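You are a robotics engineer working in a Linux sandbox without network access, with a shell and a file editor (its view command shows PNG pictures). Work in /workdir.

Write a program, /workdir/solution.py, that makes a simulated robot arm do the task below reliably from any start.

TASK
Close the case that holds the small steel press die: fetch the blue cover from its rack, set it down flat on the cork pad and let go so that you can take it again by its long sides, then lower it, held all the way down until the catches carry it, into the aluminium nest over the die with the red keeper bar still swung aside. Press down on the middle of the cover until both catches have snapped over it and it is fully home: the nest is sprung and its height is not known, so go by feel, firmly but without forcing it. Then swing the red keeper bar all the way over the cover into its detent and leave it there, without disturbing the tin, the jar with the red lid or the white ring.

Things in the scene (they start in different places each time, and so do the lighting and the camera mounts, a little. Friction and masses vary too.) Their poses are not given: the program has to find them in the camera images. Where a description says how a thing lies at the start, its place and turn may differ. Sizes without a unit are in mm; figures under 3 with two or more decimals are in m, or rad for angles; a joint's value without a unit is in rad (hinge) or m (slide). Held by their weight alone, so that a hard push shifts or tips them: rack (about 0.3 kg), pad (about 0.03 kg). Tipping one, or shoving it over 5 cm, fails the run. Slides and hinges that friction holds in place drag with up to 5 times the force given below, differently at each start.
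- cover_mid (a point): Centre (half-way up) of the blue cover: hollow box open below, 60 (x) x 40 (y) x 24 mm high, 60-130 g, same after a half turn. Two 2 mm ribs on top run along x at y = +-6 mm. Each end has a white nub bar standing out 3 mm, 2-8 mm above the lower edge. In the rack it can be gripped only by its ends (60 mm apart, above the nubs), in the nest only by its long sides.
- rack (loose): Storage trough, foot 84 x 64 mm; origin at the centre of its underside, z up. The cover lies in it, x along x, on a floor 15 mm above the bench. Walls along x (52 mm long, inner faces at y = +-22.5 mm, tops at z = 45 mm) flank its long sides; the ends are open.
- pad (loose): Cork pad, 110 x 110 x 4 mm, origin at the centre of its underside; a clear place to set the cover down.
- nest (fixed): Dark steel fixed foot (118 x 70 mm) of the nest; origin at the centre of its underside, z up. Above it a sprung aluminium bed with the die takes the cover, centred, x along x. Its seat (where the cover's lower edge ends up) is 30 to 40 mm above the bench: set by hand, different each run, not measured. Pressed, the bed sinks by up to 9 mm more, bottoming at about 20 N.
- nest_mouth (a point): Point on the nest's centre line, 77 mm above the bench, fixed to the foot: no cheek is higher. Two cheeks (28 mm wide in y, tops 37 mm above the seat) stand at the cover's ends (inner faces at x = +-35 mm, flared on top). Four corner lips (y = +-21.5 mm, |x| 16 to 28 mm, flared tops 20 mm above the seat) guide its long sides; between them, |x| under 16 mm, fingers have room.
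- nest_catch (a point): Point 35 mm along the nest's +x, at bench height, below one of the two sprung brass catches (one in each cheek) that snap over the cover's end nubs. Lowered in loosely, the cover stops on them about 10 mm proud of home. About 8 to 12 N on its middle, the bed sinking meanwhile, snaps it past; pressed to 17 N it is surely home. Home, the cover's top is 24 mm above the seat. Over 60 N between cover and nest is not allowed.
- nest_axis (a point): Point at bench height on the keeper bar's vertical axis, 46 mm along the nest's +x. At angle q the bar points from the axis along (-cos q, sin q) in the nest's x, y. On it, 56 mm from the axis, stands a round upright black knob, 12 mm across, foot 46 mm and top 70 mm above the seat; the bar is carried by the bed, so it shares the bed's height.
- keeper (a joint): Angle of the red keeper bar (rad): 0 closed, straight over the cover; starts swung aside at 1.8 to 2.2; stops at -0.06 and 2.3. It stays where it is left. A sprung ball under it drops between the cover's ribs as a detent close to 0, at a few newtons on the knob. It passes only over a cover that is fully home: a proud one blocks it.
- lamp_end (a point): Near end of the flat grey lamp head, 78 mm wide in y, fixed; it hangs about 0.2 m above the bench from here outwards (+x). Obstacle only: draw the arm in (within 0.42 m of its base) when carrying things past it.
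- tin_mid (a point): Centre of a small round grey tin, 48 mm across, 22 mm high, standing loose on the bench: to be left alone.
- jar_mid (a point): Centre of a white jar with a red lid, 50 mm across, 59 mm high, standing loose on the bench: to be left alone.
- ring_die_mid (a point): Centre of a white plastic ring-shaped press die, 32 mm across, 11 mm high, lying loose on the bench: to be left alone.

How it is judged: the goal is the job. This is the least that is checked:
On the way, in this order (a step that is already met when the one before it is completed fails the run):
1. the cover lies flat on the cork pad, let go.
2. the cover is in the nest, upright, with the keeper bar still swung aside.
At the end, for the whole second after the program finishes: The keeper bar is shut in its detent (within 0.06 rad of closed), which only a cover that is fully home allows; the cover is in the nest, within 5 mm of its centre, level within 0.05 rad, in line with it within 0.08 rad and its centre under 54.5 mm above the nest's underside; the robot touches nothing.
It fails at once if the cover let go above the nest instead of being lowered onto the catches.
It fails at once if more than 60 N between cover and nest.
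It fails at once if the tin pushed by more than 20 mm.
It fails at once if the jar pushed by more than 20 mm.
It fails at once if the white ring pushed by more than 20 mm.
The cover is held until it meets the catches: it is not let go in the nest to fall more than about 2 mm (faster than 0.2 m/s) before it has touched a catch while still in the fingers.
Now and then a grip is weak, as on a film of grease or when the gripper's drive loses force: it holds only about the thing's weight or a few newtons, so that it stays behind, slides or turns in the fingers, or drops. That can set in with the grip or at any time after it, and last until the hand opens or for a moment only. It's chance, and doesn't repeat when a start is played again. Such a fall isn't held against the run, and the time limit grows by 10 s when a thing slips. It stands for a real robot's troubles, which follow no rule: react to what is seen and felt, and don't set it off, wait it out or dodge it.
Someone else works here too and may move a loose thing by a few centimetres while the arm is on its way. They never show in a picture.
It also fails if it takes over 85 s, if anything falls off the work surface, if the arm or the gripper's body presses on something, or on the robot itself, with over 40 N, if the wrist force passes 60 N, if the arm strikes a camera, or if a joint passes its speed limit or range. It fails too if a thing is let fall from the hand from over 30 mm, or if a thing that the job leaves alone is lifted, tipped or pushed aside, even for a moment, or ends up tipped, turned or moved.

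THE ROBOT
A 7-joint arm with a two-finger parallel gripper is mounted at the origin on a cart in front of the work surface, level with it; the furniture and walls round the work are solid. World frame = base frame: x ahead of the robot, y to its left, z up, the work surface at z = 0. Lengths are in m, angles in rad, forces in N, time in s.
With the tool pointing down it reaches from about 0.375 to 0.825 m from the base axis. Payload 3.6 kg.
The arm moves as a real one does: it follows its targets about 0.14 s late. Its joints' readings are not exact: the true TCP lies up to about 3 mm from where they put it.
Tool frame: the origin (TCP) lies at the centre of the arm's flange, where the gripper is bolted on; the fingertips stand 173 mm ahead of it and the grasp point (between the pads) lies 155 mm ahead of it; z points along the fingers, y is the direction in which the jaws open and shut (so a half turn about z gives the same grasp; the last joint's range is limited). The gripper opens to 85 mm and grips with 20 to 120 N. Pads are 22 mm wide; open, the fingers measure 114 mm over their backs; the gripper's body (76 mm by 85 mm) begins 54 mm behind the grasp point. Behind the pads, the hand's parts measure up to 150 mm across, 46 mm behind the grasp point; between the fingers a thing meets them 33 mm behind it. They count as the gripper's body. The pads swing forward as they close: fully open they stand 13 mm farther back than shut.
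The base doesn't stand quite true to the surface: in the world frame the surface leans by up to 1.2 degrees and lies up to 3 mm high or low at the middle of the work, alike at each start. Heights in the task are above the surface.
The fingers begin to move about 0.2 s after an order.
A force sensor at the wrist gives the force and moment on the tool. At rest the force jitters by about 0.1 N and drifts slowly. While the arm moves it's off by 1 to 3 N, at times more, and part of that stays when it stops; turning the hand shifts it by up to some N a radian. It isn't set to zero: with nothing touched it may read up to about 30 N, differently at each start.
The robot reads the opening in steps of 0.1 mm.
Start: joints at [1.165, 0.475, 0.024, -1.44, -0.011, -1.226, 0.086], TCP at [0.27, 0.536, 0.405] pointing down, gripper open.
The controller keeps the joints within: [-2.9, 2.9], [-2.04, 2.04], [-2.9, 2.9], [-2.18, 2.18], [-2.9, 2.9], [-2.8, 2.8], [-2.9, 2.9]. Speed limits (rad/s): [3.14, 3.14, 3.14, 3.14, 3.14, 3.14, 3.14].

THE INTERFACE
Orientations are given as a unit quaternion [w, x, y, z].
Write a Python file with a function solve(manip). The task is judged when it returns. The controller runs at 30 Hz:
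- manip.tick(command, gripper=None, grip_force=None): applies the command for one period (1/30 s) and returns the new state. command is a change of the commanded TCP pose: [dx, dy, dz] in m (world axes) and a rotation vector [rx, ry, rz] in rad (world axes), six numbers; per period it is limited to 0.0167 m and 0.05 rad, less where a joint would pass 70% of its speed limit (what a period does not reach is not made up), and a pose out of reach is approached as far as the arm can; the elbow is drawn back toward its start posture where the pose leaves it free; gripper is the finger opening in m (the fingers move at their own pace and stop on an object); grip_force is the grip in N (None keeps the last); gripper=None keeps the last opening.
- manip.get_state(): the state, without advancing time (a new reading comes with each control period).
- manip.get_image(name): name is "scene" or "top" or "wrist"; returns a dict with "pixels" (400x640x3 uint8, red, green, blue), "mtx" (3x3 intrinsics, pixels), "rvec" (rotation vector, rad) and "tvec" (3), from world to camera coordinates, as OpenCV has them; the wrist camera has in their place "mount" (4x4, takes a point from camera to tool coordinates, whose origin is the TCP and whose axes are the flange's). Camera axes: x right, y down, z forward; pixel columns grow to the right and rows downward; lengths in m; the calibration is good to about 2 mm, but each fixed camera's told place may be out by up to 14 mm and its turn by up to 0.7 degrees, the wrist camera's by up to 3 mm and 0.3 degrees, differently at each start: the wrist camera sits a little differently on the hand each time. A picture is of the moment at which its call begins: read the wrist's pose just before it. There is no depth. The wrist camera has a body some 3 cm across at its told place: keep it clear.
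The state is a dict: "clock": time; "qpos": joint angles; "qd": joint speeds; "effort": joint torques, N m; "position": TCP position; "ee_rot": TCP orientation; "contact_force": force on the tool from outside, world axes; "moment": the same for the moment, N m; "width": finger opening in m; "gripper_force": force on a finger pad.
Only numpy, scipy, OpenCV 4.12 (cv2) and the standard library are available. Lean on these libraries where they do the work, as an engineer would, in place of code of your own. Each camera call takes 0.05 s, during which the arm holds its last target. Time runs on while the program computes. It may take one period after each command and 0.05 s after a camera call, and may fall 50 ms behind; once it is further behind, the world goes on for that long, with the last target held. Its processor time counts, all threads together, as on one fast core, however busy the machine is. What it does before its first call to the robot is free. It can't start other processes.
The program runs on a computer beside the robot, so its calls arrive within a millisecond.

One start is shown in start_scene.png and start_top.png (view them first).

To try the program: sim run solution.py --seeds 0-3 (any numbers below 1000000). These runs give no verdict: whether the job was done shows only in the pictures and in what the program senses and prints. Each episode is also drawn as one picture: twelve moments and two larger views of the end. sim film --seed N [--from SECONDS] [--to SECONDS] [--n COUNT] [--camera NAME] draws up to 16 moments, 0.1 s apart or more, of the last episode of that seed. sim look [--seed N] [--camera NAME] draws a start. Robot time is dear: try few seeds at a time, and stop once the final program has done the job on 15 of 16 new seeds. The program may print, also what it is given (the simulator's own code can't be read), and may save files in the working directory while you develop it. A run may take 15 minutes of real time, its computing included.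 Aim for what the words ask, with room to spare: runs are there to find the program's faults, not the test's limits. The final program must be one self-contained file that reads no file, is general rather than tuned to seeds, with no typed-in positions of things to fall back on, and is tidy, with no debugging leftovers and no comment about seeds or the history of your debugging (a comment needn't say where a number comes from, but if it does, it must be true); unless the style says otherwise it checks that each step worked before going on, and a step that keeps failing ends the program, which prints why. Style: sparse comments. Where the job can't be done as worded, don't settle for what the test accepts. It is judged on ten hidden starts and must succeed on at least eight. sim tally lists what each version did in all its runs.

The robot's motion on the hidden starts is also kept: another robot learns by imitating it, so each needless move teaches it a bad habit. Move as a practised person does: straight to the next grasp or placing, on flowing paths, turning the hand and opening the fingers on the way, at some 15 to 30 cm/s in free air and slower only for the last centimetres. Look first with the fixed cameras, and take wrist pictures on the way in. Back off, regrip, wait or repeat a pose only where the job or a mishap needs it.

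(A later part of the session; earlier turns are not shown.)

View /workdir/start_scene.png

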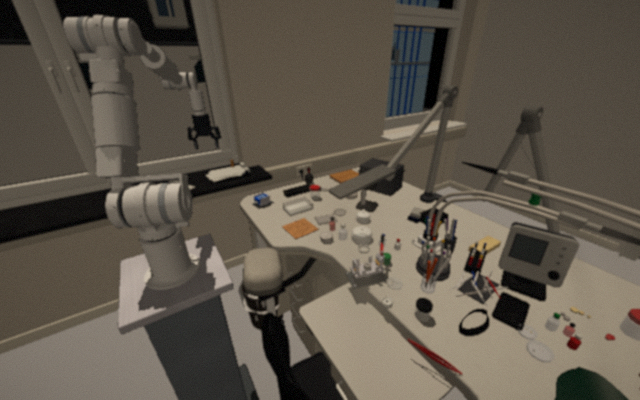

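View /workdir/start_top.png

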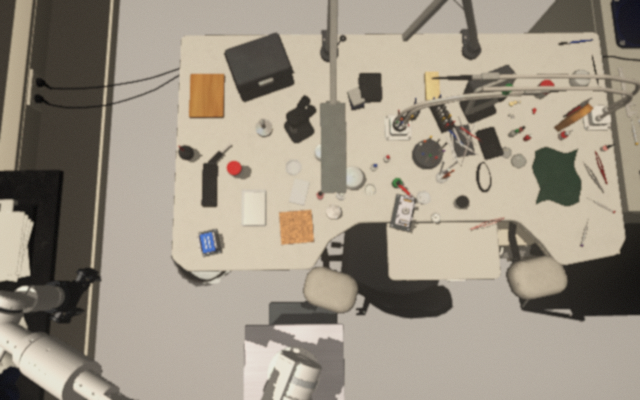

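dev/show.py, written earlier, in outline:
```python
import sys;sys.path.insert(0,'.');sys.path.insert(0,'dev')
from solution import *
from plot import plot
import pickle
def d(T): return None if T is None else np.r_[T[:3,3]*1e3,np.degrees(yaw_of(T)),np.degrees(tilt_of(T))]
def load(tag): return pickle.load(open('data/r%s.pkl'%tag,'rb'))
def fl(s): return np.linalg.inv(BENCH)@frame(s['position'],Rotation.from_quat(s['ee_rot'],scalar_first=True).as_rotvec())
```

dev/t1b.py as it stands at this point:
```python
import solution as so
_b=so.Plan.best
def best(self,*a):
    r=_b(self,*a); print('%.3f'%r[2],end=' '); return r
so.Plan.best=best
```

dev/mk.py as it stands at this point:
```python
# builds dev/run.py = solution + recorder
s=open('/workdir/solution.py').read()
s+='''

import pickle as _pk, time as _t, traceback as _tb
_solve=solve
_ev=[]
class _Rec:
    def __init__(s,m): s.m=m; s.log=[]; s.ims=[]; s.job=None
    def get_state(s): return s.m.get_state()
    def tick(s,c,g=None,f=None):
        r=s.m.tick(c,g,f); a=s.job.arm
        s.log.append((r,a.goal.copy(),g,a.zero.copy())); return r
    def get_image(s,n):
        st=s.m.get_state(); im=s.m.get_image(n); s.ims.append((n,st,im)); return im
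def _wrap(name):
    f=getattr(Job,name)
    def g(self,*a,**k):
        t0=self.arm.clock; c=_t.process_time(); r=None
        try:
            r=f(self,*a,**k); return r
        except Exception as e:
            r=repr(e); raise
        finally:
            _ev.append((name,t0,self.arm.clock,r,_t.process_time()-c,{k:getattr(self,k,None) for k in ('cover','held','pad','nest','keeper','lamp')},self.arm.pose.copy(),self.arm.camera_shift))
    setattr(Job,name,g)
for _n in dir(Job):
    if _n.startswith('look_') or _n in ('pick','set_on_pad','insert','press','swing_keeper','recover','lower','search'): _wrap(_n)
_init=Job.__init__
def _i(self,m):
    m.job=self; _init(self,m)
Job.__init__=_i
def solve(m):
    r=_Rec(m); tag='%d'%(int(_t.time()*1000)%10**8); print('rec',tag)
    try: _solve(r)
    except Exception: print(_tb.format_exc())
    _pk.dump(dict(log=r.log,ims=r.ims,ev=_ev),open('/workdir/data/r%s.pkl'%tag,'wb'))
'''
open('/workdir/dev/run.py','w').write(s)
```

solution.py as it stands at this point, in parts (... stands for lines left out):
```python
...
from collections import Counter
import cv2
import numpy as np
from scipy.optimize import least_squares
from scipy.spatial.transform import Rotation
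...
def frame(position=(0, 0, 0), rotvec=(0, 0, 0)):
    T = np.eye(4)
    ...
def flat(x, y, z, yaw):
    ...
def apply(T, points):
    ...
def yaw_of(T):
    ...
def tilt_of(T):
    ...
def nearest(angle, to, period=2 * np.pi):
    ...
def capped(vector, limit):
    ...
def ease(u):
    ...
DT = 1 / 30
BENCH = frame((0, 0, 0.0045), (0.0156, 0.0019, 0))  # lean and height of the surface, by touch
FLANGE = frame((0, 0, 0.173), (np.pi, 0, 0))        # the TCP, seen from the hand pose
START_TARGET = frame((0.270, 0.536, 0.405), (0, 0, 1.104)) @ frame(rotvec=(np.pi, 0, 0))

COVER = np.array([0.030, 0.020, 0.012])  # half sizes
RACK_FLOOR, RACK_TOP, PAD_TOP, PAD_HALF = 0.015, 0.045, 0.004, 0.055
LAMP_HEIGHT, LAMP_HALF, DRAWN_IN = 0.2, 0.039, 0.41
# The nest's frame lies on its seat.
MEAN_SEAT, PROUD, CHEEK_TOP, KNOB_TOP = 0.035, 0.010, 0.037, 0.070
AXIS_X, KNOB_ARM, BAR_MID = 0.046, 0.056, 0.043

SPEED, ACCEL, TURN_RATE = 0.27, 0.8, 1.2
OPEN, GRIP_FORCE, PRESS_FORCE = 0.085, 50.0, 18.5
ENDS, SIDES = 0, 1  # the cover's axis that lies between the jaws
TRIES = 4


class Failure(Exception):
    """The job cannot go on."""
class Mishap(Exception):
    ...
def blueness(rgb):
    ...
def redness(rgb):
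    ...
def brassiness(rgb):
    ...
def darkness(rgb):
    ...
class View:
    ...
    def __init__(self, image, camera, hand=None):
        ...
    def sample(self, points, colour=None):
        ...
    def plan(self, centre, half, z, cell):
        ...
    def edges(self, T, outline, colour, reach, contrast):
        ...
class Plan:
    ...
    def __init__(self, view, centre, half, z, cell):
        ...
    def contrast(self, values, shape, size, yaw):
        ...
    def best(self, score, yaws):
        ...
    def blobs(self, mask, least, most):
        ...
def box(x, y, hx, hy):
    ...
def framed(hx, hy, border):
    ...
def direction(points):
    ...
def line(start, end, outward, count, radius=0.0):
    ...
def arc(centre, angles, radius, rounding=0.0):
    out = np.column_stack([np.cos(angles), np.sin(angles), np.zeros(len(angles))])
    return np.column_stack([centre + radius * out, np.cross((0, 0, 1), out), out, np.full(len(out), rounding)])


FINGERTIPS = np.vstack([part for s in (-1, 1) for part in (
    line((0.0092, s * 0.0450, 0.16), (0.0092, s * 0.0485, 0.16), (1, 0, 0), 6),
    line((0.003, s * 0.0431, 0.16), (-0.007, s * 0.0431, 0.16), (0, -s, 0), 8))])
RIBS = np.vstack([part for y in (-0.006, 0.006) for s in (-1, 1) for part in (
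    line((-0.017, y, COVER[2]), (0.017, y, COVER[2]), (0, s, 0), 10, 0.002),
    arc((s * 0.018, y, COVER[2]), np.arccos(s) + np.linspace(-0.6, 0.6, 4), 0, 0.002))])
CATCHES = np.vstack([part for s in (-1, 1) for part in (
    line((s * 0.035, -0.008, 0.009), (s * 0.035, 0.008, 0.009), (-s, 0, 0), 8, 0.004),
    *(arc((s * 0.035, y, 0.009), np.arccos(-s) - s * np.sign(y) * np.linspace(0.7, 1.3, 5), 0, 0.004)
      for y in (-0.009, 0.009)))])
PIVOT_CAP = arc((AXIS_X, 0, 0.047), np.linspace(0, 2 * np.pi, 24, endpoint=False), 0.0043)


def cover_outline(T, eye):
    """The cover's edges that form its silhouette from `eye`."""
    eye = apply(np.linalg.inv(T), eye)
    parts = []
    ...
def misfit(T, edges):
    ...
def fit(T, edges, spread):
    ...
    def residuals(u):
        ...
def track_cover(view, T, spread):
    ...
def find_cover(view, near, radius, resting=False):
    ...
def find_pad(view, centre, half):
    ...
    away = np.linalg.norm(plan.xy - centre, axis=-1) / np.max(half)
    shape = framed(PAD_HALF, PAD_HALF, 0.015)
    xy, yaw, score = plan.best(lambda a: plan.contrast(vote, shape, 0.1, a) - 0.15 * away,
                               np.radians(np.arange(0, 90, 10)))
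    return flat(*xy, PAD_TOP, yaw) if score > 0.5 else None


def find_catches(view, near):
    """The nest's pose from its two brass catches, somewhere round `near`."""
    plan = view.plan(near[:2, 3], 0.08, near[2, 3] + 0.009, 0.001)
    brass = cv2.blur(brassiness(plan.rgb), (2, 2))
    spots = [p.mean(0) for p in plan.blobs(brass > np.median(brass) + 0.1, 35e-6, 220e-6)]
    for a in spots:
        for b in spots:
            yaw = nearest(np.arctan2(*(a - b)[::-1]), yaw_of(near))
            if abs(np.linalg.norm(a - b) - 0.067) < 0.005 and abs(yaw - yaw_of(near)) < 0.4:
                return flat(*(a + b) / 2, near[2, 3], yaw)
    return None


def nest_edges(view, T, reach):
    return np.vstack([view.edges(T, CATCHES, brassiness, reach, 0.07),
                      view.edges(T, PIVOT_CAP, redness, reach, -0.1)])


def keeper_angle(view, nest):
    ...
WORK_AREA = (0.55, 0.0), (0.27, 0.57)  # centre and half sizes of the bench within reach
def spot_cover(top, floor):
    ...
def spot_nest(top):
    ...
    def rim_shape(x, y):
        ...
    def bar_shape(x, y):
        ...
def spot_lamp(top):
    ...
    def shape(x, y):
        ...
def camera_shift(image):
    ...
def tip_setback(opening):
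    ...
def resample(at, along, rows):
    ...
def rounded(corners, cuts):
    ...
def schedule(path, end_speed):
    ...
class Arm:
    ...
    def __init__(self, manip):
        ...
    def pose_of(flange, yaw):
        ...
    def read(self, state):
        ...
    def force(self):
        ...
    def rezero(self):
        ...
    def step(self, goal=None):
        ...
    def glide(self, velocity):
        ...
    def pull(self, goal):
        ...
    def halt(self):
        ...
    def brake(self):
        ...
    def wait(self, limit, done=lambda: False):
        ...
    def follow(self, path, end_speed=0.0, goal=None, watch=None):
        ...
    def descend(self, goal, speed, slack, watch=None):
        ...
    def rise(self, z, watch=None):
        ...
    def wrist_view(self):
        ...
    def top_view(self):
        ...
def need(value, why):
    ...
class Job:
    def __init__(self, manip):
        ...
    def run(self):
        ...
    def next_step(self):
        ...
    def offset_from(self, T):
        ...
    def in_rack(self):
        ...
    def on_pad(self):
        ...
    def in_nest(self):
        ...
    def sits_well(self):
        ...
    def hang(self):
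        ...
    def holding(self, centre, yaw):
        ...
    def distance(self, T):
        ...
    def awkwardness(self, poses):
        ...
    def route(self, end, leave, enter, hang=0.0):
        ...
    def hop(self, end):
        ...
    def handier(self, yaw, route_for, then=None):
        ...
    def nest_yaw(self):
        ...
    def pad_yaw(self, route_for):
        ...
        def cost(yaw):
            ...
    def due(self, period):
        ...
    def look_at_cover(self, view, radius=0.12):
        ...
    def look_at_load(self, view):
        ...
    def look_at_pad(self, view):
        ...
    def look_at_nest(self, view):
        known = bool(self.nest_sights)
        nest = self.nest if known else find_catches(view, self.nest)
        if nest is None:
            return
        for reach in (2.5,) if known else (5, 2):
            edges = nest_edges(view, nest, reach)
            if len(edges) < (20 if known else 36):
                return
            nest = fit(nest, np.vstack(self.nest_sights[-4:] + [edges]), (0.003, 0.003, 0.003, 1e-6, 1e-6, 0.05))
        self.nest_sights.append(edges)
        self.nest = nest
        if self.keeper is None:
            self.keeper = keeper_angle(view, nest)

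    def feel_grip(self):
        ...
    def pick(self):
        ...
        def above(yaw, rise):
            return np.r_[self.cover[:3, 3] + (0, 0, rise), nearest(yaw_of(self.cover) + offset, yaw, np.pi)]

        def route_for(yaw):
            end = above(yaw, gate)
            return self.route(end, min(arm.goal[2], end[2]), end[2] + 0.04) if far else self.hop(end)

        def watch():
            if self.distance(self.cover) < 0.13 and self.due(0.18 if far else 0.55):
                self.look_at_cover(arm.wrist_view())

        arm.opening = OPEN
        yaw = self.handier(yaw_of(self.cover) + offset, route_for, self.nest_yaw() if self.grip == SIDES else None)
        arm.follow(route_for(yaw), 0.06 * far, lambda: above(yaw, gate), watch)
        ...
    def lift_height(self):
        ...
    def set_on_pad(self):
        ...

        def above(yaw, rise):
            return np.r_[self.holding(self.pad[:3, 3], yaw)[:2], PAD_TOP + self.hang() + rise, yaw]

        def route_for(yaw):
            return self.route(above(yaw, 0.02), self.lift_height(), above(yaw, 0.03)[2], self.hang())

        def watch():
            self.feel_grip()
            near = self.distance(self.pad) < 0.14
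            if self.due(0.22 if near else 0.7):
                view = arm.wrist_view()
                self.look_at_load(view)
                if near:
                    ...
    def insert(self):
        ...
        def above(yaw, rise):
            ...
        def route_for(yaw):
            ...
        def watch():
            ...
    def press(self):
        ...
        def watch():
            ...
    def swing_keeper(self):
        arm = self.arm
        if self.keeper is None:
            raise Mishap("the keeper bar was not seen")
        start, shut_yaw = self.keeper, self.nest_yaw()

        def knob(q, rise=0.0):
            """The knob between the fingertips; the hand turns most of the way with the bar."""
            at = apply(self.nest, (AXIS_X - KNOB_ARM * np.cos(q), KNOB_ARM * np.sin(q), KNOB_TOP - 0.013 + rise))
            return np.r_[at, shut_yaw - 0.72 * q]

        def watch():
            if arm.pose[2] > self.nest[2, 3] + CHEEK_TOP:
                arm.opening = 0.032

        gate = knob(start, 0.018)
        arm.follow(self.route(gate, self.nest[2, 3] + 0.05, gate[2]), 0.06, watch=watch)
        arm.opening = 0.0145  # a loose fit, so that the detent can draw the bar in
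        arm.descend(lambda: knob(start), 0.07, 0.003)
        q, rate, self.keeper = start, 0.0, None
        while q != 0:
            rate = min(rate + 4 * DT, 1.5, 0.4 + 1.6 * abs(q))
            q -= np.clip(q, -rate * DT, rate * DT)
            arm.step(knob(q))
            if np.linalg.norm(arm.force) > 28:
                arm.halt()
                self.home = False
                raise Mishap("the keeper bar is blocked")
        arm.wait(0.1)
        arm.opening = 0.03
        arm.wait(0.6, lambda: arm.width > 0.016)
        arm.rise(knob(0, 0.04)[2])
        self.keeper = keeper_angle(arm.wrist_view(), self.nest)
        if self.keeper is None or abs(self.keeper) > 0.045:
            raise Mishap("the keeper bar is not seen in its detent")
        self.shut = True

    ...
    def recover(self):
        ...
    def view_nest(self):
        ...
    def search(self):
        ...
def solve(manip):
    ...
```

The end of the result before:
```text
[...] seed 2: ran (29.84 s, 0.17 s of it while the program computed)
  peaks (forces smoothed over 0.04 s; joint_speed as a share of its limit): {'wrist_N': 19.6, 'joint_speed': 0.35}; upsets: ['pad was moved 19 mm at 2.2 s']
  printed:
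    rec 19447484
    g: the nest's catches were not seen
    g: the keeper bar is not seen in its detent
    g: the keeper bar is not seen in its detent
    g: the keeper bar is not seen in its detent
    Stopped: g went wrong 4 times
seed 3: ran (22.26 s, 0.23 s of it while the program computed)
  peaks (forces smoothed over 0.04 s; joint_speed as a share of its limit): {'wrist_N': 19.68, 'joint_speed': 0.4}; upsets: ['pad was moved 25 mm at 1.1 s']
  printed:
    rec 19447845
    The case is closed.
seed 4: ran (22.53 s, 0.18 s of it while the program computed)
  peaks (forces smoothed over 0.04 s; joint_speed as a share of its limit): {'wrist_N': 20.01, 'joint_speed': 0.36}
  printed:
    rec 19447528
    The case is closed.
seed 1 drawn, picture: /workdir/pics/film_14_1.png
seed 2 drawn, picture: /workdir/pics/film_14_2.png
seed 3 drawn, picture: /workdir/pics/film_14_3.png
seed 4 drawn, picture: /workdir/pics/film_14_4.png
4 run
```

```bash
cd /workdir; sed -i 's/    setattr(Job,name,g)/    g.__name__=name; setattr(Job,name,g)/' dev/mk.py; python3 dev/show.py 19447484 9 30
```

View /workdir/pics/w.png

View /workdir/pics/film_14_2.png

```text
shift [ 2.2 -1.4 -0.7] lamp [ 560. -128.]
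 9.28  9.28 look_at_cover  True 17ms cover [444.3 -21.6  16.  -24.2   0. ] hand [441.4 -21.9  27.1  43. ] 
 9.89  9.89 look_at_cover  True 14ms cover [444.5 -21.9  16.  -24.2   0. ] hand [441.6 -21.7  27.3   0.4] 
10.24 10.24 look_at_cover  True 11ms cover [444.6 -22.   16.  -24.    0. ] hand [441.8 -21.7  27.2 -20.9] 
 8.66 10.94 pick           None 129ms cover [444.6 -22.   16.  -24.    0. ] hand [444.7 -22.3  10.2 -24.1] 
11.43 11.43 look_at_load   None 9ms held [-0.7 -0.2  4.5  0.2  0.3] hand [441.4 -21.7  58.7 -24.6] 
12.11 12.11 look_at_load   None 7ms held [-0.8 -0.2  4.4  0.3  0.3] hand [443.9 120.2 128.  -24.4] 
12.11 12.11 look_at_nest   None 2ms nest [444. 274.  35. -24.   0.] hand [443.9 120.2 128.  -24.4] None
12.29 12.29 look_at_load   None 4ms held [-0.8 -0.2  4.3  0.3  0.4] hand [444.8 162.  129.2 -25. ] 
12.29 12.29 look_at_nest   None 3ms nest [444. 274.  35. -24.   0.] hand [444.8 162.  129.2 -25. ] None
12.47 12.47 look_at_load   None 10ms held [-0.8 -0.2  4.4  0.3  0.1] hand [445.1 212.4 126.8 -24.8] 
12.47 12.47 look_at_nest   None 3ms nest [444. 274.  35. -24.   0.] hand [445.1 212.4 126.8 -24.8] None
12.66 12.66 look_at_load   None 5ms held [-0.8 -0.2  4.3  0.3  0.2] hand [443.8 256.6 113.7 -24.3] 
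12.66 12.66 look_at_nest   None 3ms nest [444. 274.  35. -24.   0.] hand [443.8 256.6 113.7 -24.3] None
10.94 12.66 insert         Mishap("the nest's catches were not seen") 126ms cover [442.7 246.8 123.6 -24.1   0.1] hand [443.8 256.6 113.7 -24.3] 
12.84 12.84 look_at_load   None 6ms held [-0.7 -0.2  4.5  0.2  0.2] hand [443.9 271.7 100.1 -24.3] 
13.93 13.93 look_at_nest   None 10ms nest [436.  265.6  39.9 -22.4   0. ] hand [393.4 296.9 134.9 -23.9] 1.8815574866115545
12.66 13.93 recover        None 64ms cover [443.3 269.3 107.3 -24.2   0.1] hand [393.4 296.9 134.9 -23.9] 
14.01 14.01 look_at_load   None 9ms held [-1.  -0.3  4.   0.3  0.3] hand [393.4 296.7 134.9 -23.9] 
14.01 14.01 look_at_nest   None 3ms nest [436.  265.6  39.9 -22.4   0. ] hand [393.4 296.7 134.9 -23.9] 1.8815574866115545
14.32 14.32 look_at_load   None 6ms held [-0.9 -0.3  4.2  0.2  0.2] hand [398.4 291.9 153.2 -23.8] 
14.32 14.32 look_at_nest   None 4ms nest [436.1 265.6  40.  -22.4   0. ] hand [398.4 291.9 153.2 -23.8] 1.8815574866115545
14.64 14.64 look_at_load   None 5ms held [-0.9 -0.3  4.2  0.2  0.3] hand [434.4 267.4 145.1 -23.2] 
14.64 14.64 look_at_nest   None 3ms nest [436.1 265.5  39.7 -22.4   0. ] hand [434.4 267.4 145.1 -23.2] 1.8815574866115545
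16.52 16.52 look_at_load   None 3ms held [-0.8 -0.3  4.4  0.3  0.3] hand [435.8 265.   54.1 -22.7] 
13.93 16.76 insert         None 160ms cover [434.9 265.1  59.  -22.4   0.4] hand [436.4 265.1  53.7 -22.6] 
16.76 18.56 press          None 47ms cover [434.9 265.1  59.  -22.4   0.4] hand [437.8 265.8  56.1 -22.3] 
18.56 23.14 swing_keeper   Mishap('the keeper bar is not seen in its detent') 158ms cover [434.9 265.1  59.  -22.4   0.4] hand [426.6 268.6 132.7 -22.4] 
23.14 24.02 recover        None 35ms cover [434.9 265.1  59.  -22.4   0.4] hand [385.  287.1 141.2 -22.3] 
24.02 25.84 swing_keeper   Mishap('the keeper bar is not seen in its detent') 68ms cover [434.9 265.1  59.  -22.4   0.4] hand [426.9 268.3 131.9 -22.5] 
25.84 26.73 recover        None 33ms cover [434.9 265.1  59.  -22.4   0.4] hand [385.2 287.  141.3 -22.2] 
26.73 28.54 swing_keeper   Mishap('the keeper bar is not seen in its detent') 65ms cover [434.9 265.1  59.  -22.4   0.4] hand [426.9 268.4 132.2 -22.4]
```

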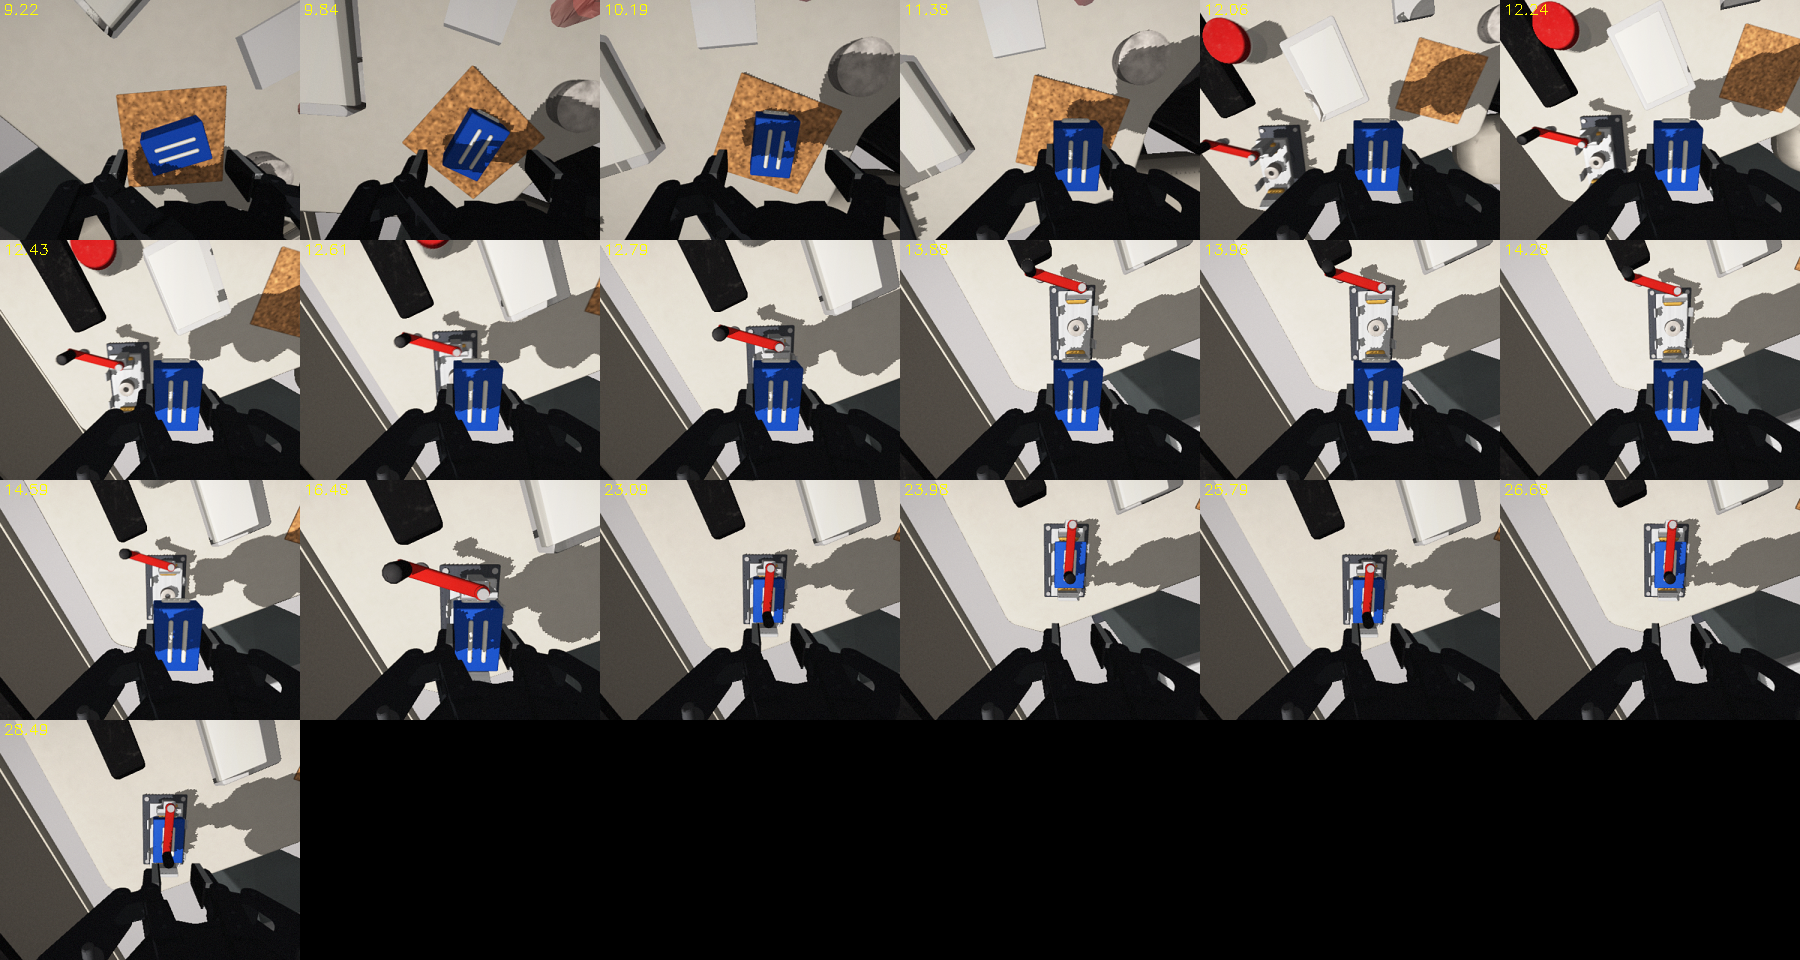

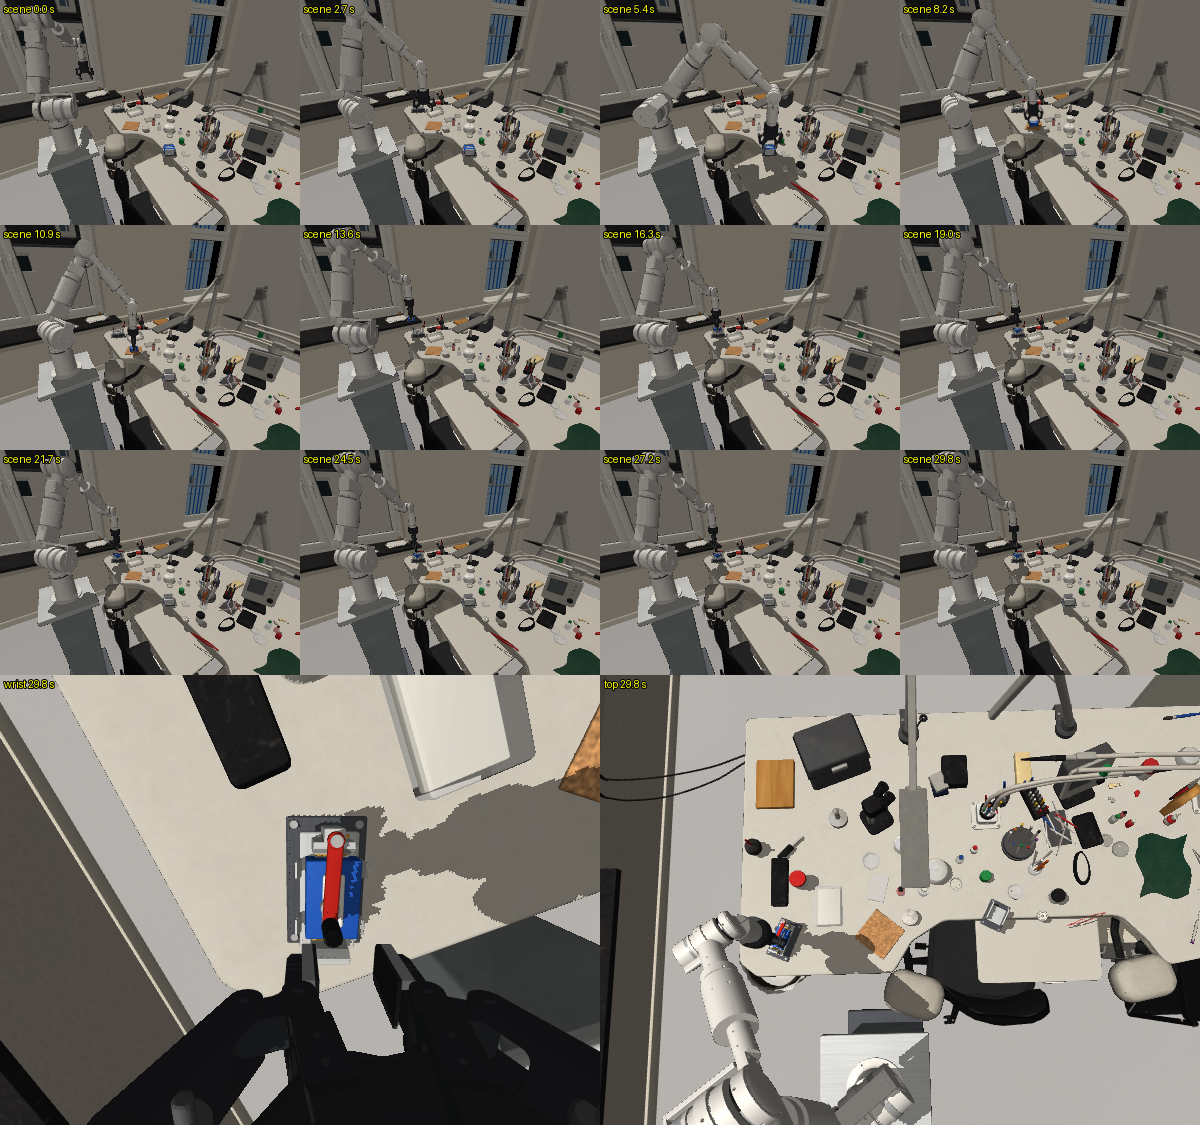

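```bash
cd /workdir; cat > dev/keep.py <<'E'
import sys;sys.path.insert(0,'.');sys.path.insert(0,'dev')
from show import *
o=[];pan=[]
for tag in sys.argv[1:]:
    D=load(tag)
    for n,a,b,r,c,S,p,_ in D['ev']:
        if n=='swing_keeper':
            N=S['nest']; k=max(i for i,x in enumerate(D['ims']) if x[1]['clock']<b); v=view(D,k)
            print(tag,'%.2f'%b,S['keeper'],d(np.linalg.inv(N)@v.hand),'cover',d(np.linalg.inv(N)@(lambda T:N if T is None else T)(track_cover(v,N@flat(0,0,.012,0),(.003,.003,.003,.05,.05,.05)))))
            X,Y=np.meshgrid(np.arange(-.04,.06,.00025),np.arange(.025,-.025,-.00025))
            x=v.sample(apply(N,np.dstack([X,Y,0*X+.043]))).astype(np.uint8); x[100,::2]=(0,255,0); o.append(x)
            L=[l for l in D['log'] if b-2.2<=l[0]['clock']<=b]; t=np.array([l[0]['clock'] for l in L]); Ni=np.linalg.inv(N)
            P=np.array([apply(Ni,Arm.pose_of(fl(l[0]),0)[:3]) for l in L]);G=np.array([apply(Ni,l[1][:3]) for l in L]);F=np.array([Ni[:3,:3]@(l[0]['contact_force']-l[3]) for l in L])
            pan.append((tag+' y, ygoal, Fy, w',t,np.c_[np.clip(P[:,1]*1e3,-5,15),np.clip(G[:,1]*1e3,-5,15),F[:,1],np.clip([l[0]['width']*1e3 for l in L],0,16)]))
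plot(pan[:8],'pics/p.png',W=1200,H=200)
while len(o)%4:o.append(o[0]*0)
cv2.imwrite('pics/z.png',np.vstack([np.hstack(o[i:i+4]) for i in range(0,len(o),4)])[...,::-1])
E
python3 dev/keep.py 19447484 19447353 19447845 19447528
```

View /workdir/pics/p.png

View /workdir/pics/z.png

```text
19447484 23.14 0.047076521555474926 [-10.   -0.9  89.6   0.    0. ] cover [ 0.  0. -0. -0.  0.]
19447484 25.84 0.04811164561896675 [-9.6 -1.2 88.6 -0.1  0.1] cover [ 0.  0. -0. -0.  0.]
19447484 28.54 0.04711860243468635 [-9.8 -1.  89.  -0.   0.1] cover [ 0.  0. -0. -0.  0.]
19447353 20.64 0.03977183079388835 [-9.6 -0.5 89.4  0.   0. ] cover [0. 0. 0. 0. 0.]
19447845 20.91 0.028370089737350224 [-9.3 -0.6 90.5  0.   0.1] cover [ 0.  0.  0. -0.  0.]
19447528 21.23 0.028694500077703022 [-9.9 -0.6 90.1  0.   0. ] cover [0. 0. 0. 0. 0.]
```

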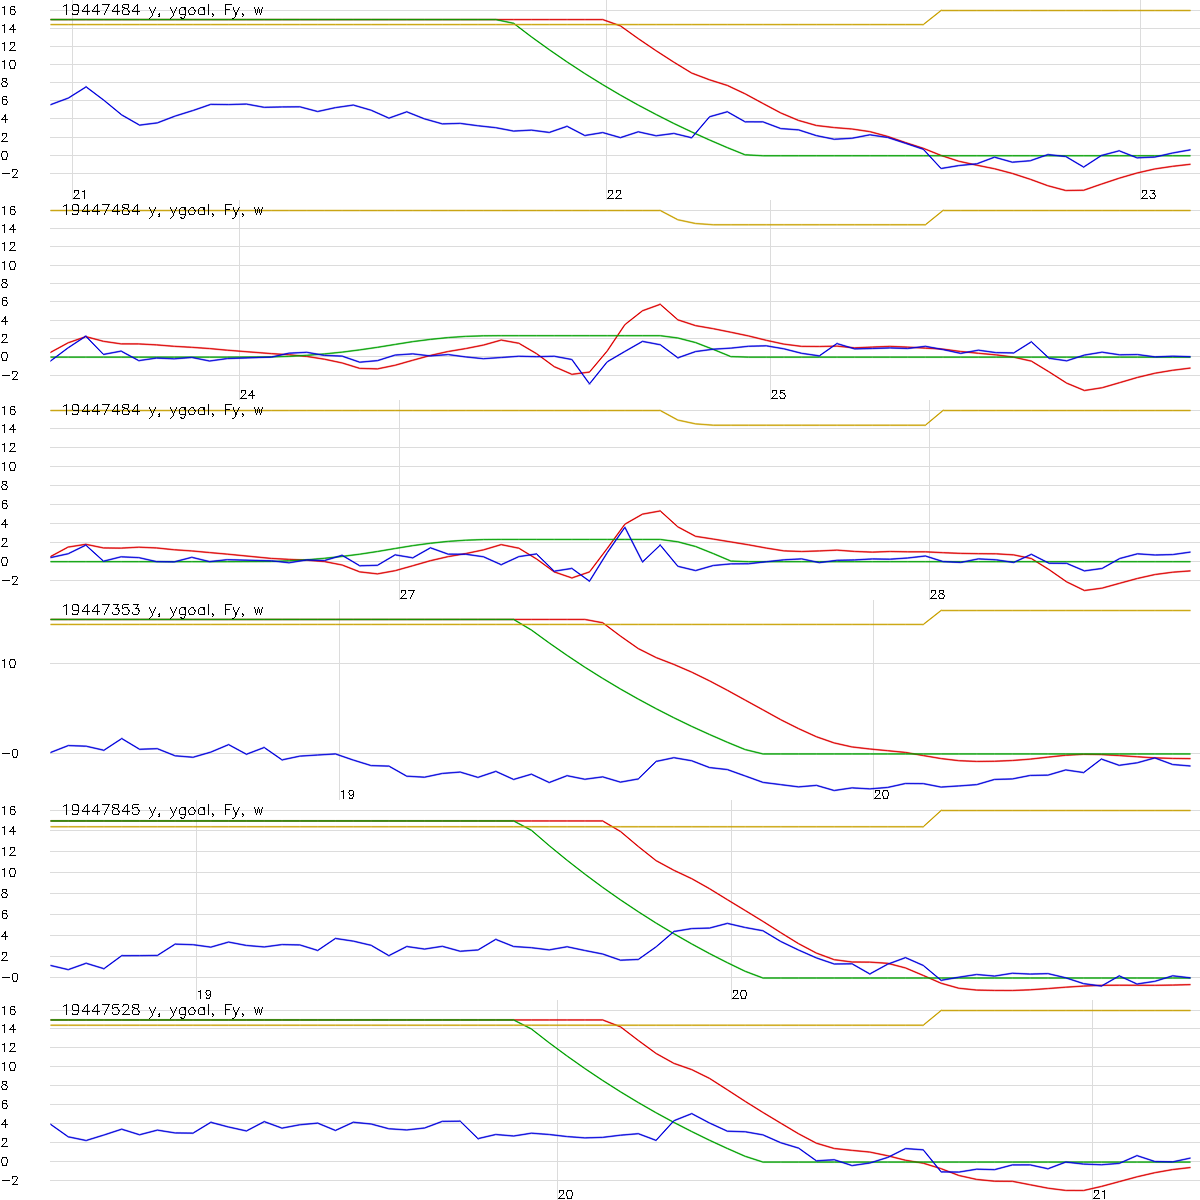

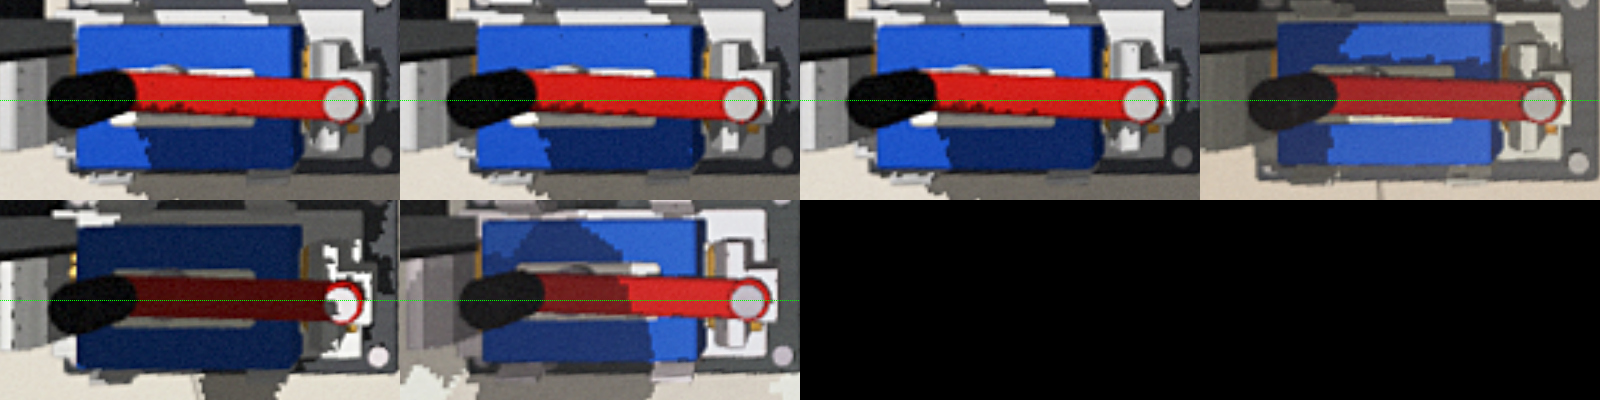

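```bash
cd /workdir; python3 - <<'E'
s=open('solution.py').read()
a=s.index('def find_catches(');b=s.index('def nest_edges')
s=s[:a]+'''def find_nest(view, near):
    """The nest's pose from the pale cap on the red bar's pivot and the brass catch across from it."""
    upper = view.plan(apply(near, (AXIS_X, 0, 0)), 0.055, near[2, 3] + CAP_TOP, 0.001)
    red = np.minimum(redness(upper.rgb), 0.3) + 0.5 * np.maximum(darkness(upper.rgb) - np.percentile(darkness(upper.rgb), 90), 0)

    def cap_shape(x, y):
        return np.hypot(x, y) < 0.0035, np.hypot(x, y) < 0.006

    cap, _, score = upper.best(lambda a: -upper.contrast(np.clip(redness(upper.rgb), 0, 0.3), cap_shape, 0.007, a), [0.0])
    lower = view.plan(apply(near, (-0.033, 0, 0)), 0.06, near[2, 3] + CATCH_MID, 0.001)
    brass = cv2.blur(brassiness(lower.rgb), (2, 2))
    for catch in lower.blobs(brass > np.median(brass) + 0.1, 45e-6, 220e-6):
        span = cap - catch.mean(0)
        yaw = nearest(np.arctan2(span[1], span[0]), yaw_of(near))
        if score > 0.04 and abs(np.linalg.norm(span) - 0.0795) < 0.006 and abs(yaw - yaw_of(near)) < 0.4:
            return flat(*(cap - 0.579 * span), near[2, 3], yaw)
    return None


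'''.replace('''    red = np.minimum(redness(upper.rgb), 0.3) + 0.5 * np.maximum(darkness(upper.rgb) - np.percentile(darkness(upper.rgb), 90), 0)
''','''    red = np.clip(redness(upper.rgb), 0, 0.3)
''').replace("np.clip(redness(upper.rgb), 0, 0.3), cap_shape","red, cap_shape")+s[b:]
s=s.replace("find_catches(view, self.nest)","find_nest(view, self.nest)").replace("(20 if known else 36)","(18 if known else 28)")
s=s.replace("AXIS_X, KNOB_ARM, BAR_MID = 0.046, 0.056, 0.043","AXIS_X, KNOB_ARM, CATCH_MID, BAR_MID, CAP_TOP = 0.046, 0.056, 0.009, 0.043, 0.047")
s=s.replace("(s * 0.035, -0.008, 0.009), (s * 0.035, 0.008, 0.009)","(s * 0.035, -0.008, CATCH_MID), (s * 0.035, 0.008, CATCH_MID)").replace("(s * 0.035, y, 0.009)","(s * 0.035, y, CATCH_MID)").replace("(AXIS_X, 0, 0.047)","(AXIS_X, 0, CAP_TOP)")
a=s.index("        arm.opening = 0.0145");b=s.index("        arm.opening = 0.03\n        arm.wait(0.6")
s=s[:a]+'''        arm.opening = 2 * (KNOB_RADIUS + KNOB_PLAY)
        arm.descend(lambda: knob(start), 0.07, 0.003)
        q, rate, sense, self.keeper = start, 0.0, np.sign(start), None
        while (left := sense * hand_angle() + KNOB_PLAY / KNOB_ARM) > 0.01:
            rate = min(rate + 4 * DT, 1.5, 0.12 + 2.4 * left)
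            q -= sense * rate * DT
            arm.step(knob(q))
            if np.linalg.norm(arm.force) > 28 or sense * q < -0.15:
                arm.halt()
                self.home = False
                raise Mishap("the keeper bar is blocked")
        arm.goal = knob(hand_angle())
'''+s[b:]
s=s.replace('''        def watch():
            if arm.pose[2] > self.nest[2, 3] + CHEEK_TOP:''','''        def hand_angle():
            x, y, _ = apply(np.linalg.inv(self.nest), arm.pose[:3])
            return np.arctan2(y, AXIS_X - x)

        def watch():
            if arm.pose[2] > self.nest[2, 3] + CHEEK_TOP:''')
s=s.replace("abs(self.keeper) > 0.045","abs(self.keeper) > 0.04")
s=s.replace("\nSPEED, ACCEL","KNOB_RADIUS, KNOB_PLAY = 0.006, 0.0012\n\nSPEED, ACCEL")
open('solution.py','w').write(s)
E
cat > dev/tn.py <<'E'
import sys;sys.path.insert(0,'.');sys.path.insert(0,'dev')
from show import *
import t1b,re
for tag in sys.argv[1:]:
    D=load(tag); N0=D['ev'][0][5]['nest']; N=D['ev'][-1][5]['nest']; print(tag,d(N0),d(N))
    T=[e[2] for e in D['ev'] if e[0]=='look_at_nest']
    for k,(n,s,im) in enumerate(D['ims']):
        if any(0<t-s['clock']<.1 for t in T):
            v=view(D,k); F=find_nest(v,N0); e=[]; G=F
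            if F is not None:
                for reach in (5,2):
                    e=nest_edges(v,G,reach); G=fit(G,e,(0.003, 0.003, 0.003, 1e-6, 1e-6, 0.05))
            Ni=np.linalg.inv(N)
            print('%.2f'%s['clock'],'eye',apply(Ni,v.eye)*1e3,None if F is None else (d(Ni@F),d(Ni@G),len(e),keeper_angle(v,G)))
E
python3 dev/tn.py 19234257 19447484 19447353 19447845 19447528 | sed 's/array//g'
```

```text
19234257 [ 516. -378.   35.  -24.    0.] [ 509.6 -375.    34.3  -28.3    0. ]
0.004 9.68 eye [-69.7  94.1 239.6] None
0.161 9.97 eye [ -1.3  66.7 239.4] (([-0. ,  0.9,  0.7,  0.1,  0. ]), ([ 0.2,  0. , -0.2,  0.1,  0. ]), 53, np.float64(2.0696360691659605))
0.175 10.25 eye [ 60.2  33.4 224.6] None
19447484 [444. 274.  35. -24.   0.] [436.1 265.5  39.7 -22.4   0. ]
0.170 12.06 eye [ 142.8 -123.9  230.7] None
0.179 12.24 eye [127.7 -86.6 232.4] (([-3.9,  7.7, -4.7, -6.4,  0. ]), ([ 0.3,  1.9,  2.9, -3.6,  0. ]), 33, np.float64(1.8269295912256505))
0.159 12.43 eye [107.9 -39.  231.6] (([-3.5,  2.4, -4.7, -1.1,  0. ]), ([-0.7,  0.3,  0.3,  0.5,  0. ]), 32, np.float64(1.8935268790697992))
0.159 12.61 eye [ 89.4   5.2 222.9] None
0.194 13.88 eye [ 23.4  33.6 238.7] (([-0.6, -0.3, -4.7, -0.2,  0. ]), ([-0.1,  0.1,  0.2, -0. ,  0. ]), 60, np.float64(1.8801423179560075))
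0.191 13.96 eye [ 23.5  33.3 238.5] (([-0.5, -0.3, -4.7, -0.3,  0. ]), ([-0.1, -0. ,  0.1,  0. ,  0. ]), 60, np.float64(1.8823583130969377))
0.195 14.28 eye [ 26.   31.2 252.8] (([-0.5, -0.2, -4.7, -0.3,  0. ]), ([0.1, 0.2, 0.8, 0. , 0. ]), 60, np.float64(1.883047032506283))
0.183 14.59 eye [ 65.6  22.9 256. ] None
19447353 [ 492. -326.   35.  -12.    0.] [ 505.9 -347.6   32.    -6.6    0. ]
0.009 11.21 eye [-50.3 162.5 239.3] None
0.029 11.39 eye [-25.2 123.5 239.2] None
0.147 11.57 eye [  7.1  87.5 238.5] (([0.1, 1.8, 3. , 0.6, 0. ]), ([ 0.1, -0.2, -0.4,  0.3,  0. ]), 52, np.float64(2.0107331693753094))
0.151 11.89 eye [ 56.7  35.  223.8] None
19447845 [ 508. -362.   35.  -12.    0.] [ 506.6 -348.9   38.3  -14.5    0. ]
0.007 11.66 eye [-57.7 105.  232.3] None
0.106 11.84 eye [-22.   80.8 232.4] (([ 0.6, -0.3, -3.3,  0.5,  0. ]), ([ 0.2,  0.2, -0.1,  0.1,  0. ]), 46, None)
0.163 12.03 eye [ 17.8  51.5 231.6] (([-0.5, -0.3, -3.3,  0.2,  0. ]), ([-0.2, -0.2, -0.3, -0. ,  0. ]), 55, np.float64(1.8625762876698557))
19447528 [468. 278.  35. -12.   0.] [473.7 276.5  39.9  -9.2   0. ]
0.172 12.08 eye [  69.8 -143.9  234. ] (([-2.2,  3.7, -4.9, -0.6,  0. ]), ([-0.4, -0.7,  0.9,  0.1,  0. ]), 52, np.float64(2.012991514517344))
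0.178 12.27 eye [  69.9 -102.4  234.4] (([-1.8,  2.7, -4.9, -0.6,  0. ]), ([ 0.1, -0.4,  0.7,  0.2,  0. ]), 52, np.float64(2.0124374707361143))
0.198 12.58 eye [ 70.9 -10.4 230.2] (([ 0.2,  4.9, -4.9, -5.5,  0. ]), ([ 0.9,  0.1,  0.1, -0.2,  0. ]), 50, np.float64(2.0020435343609435))
```

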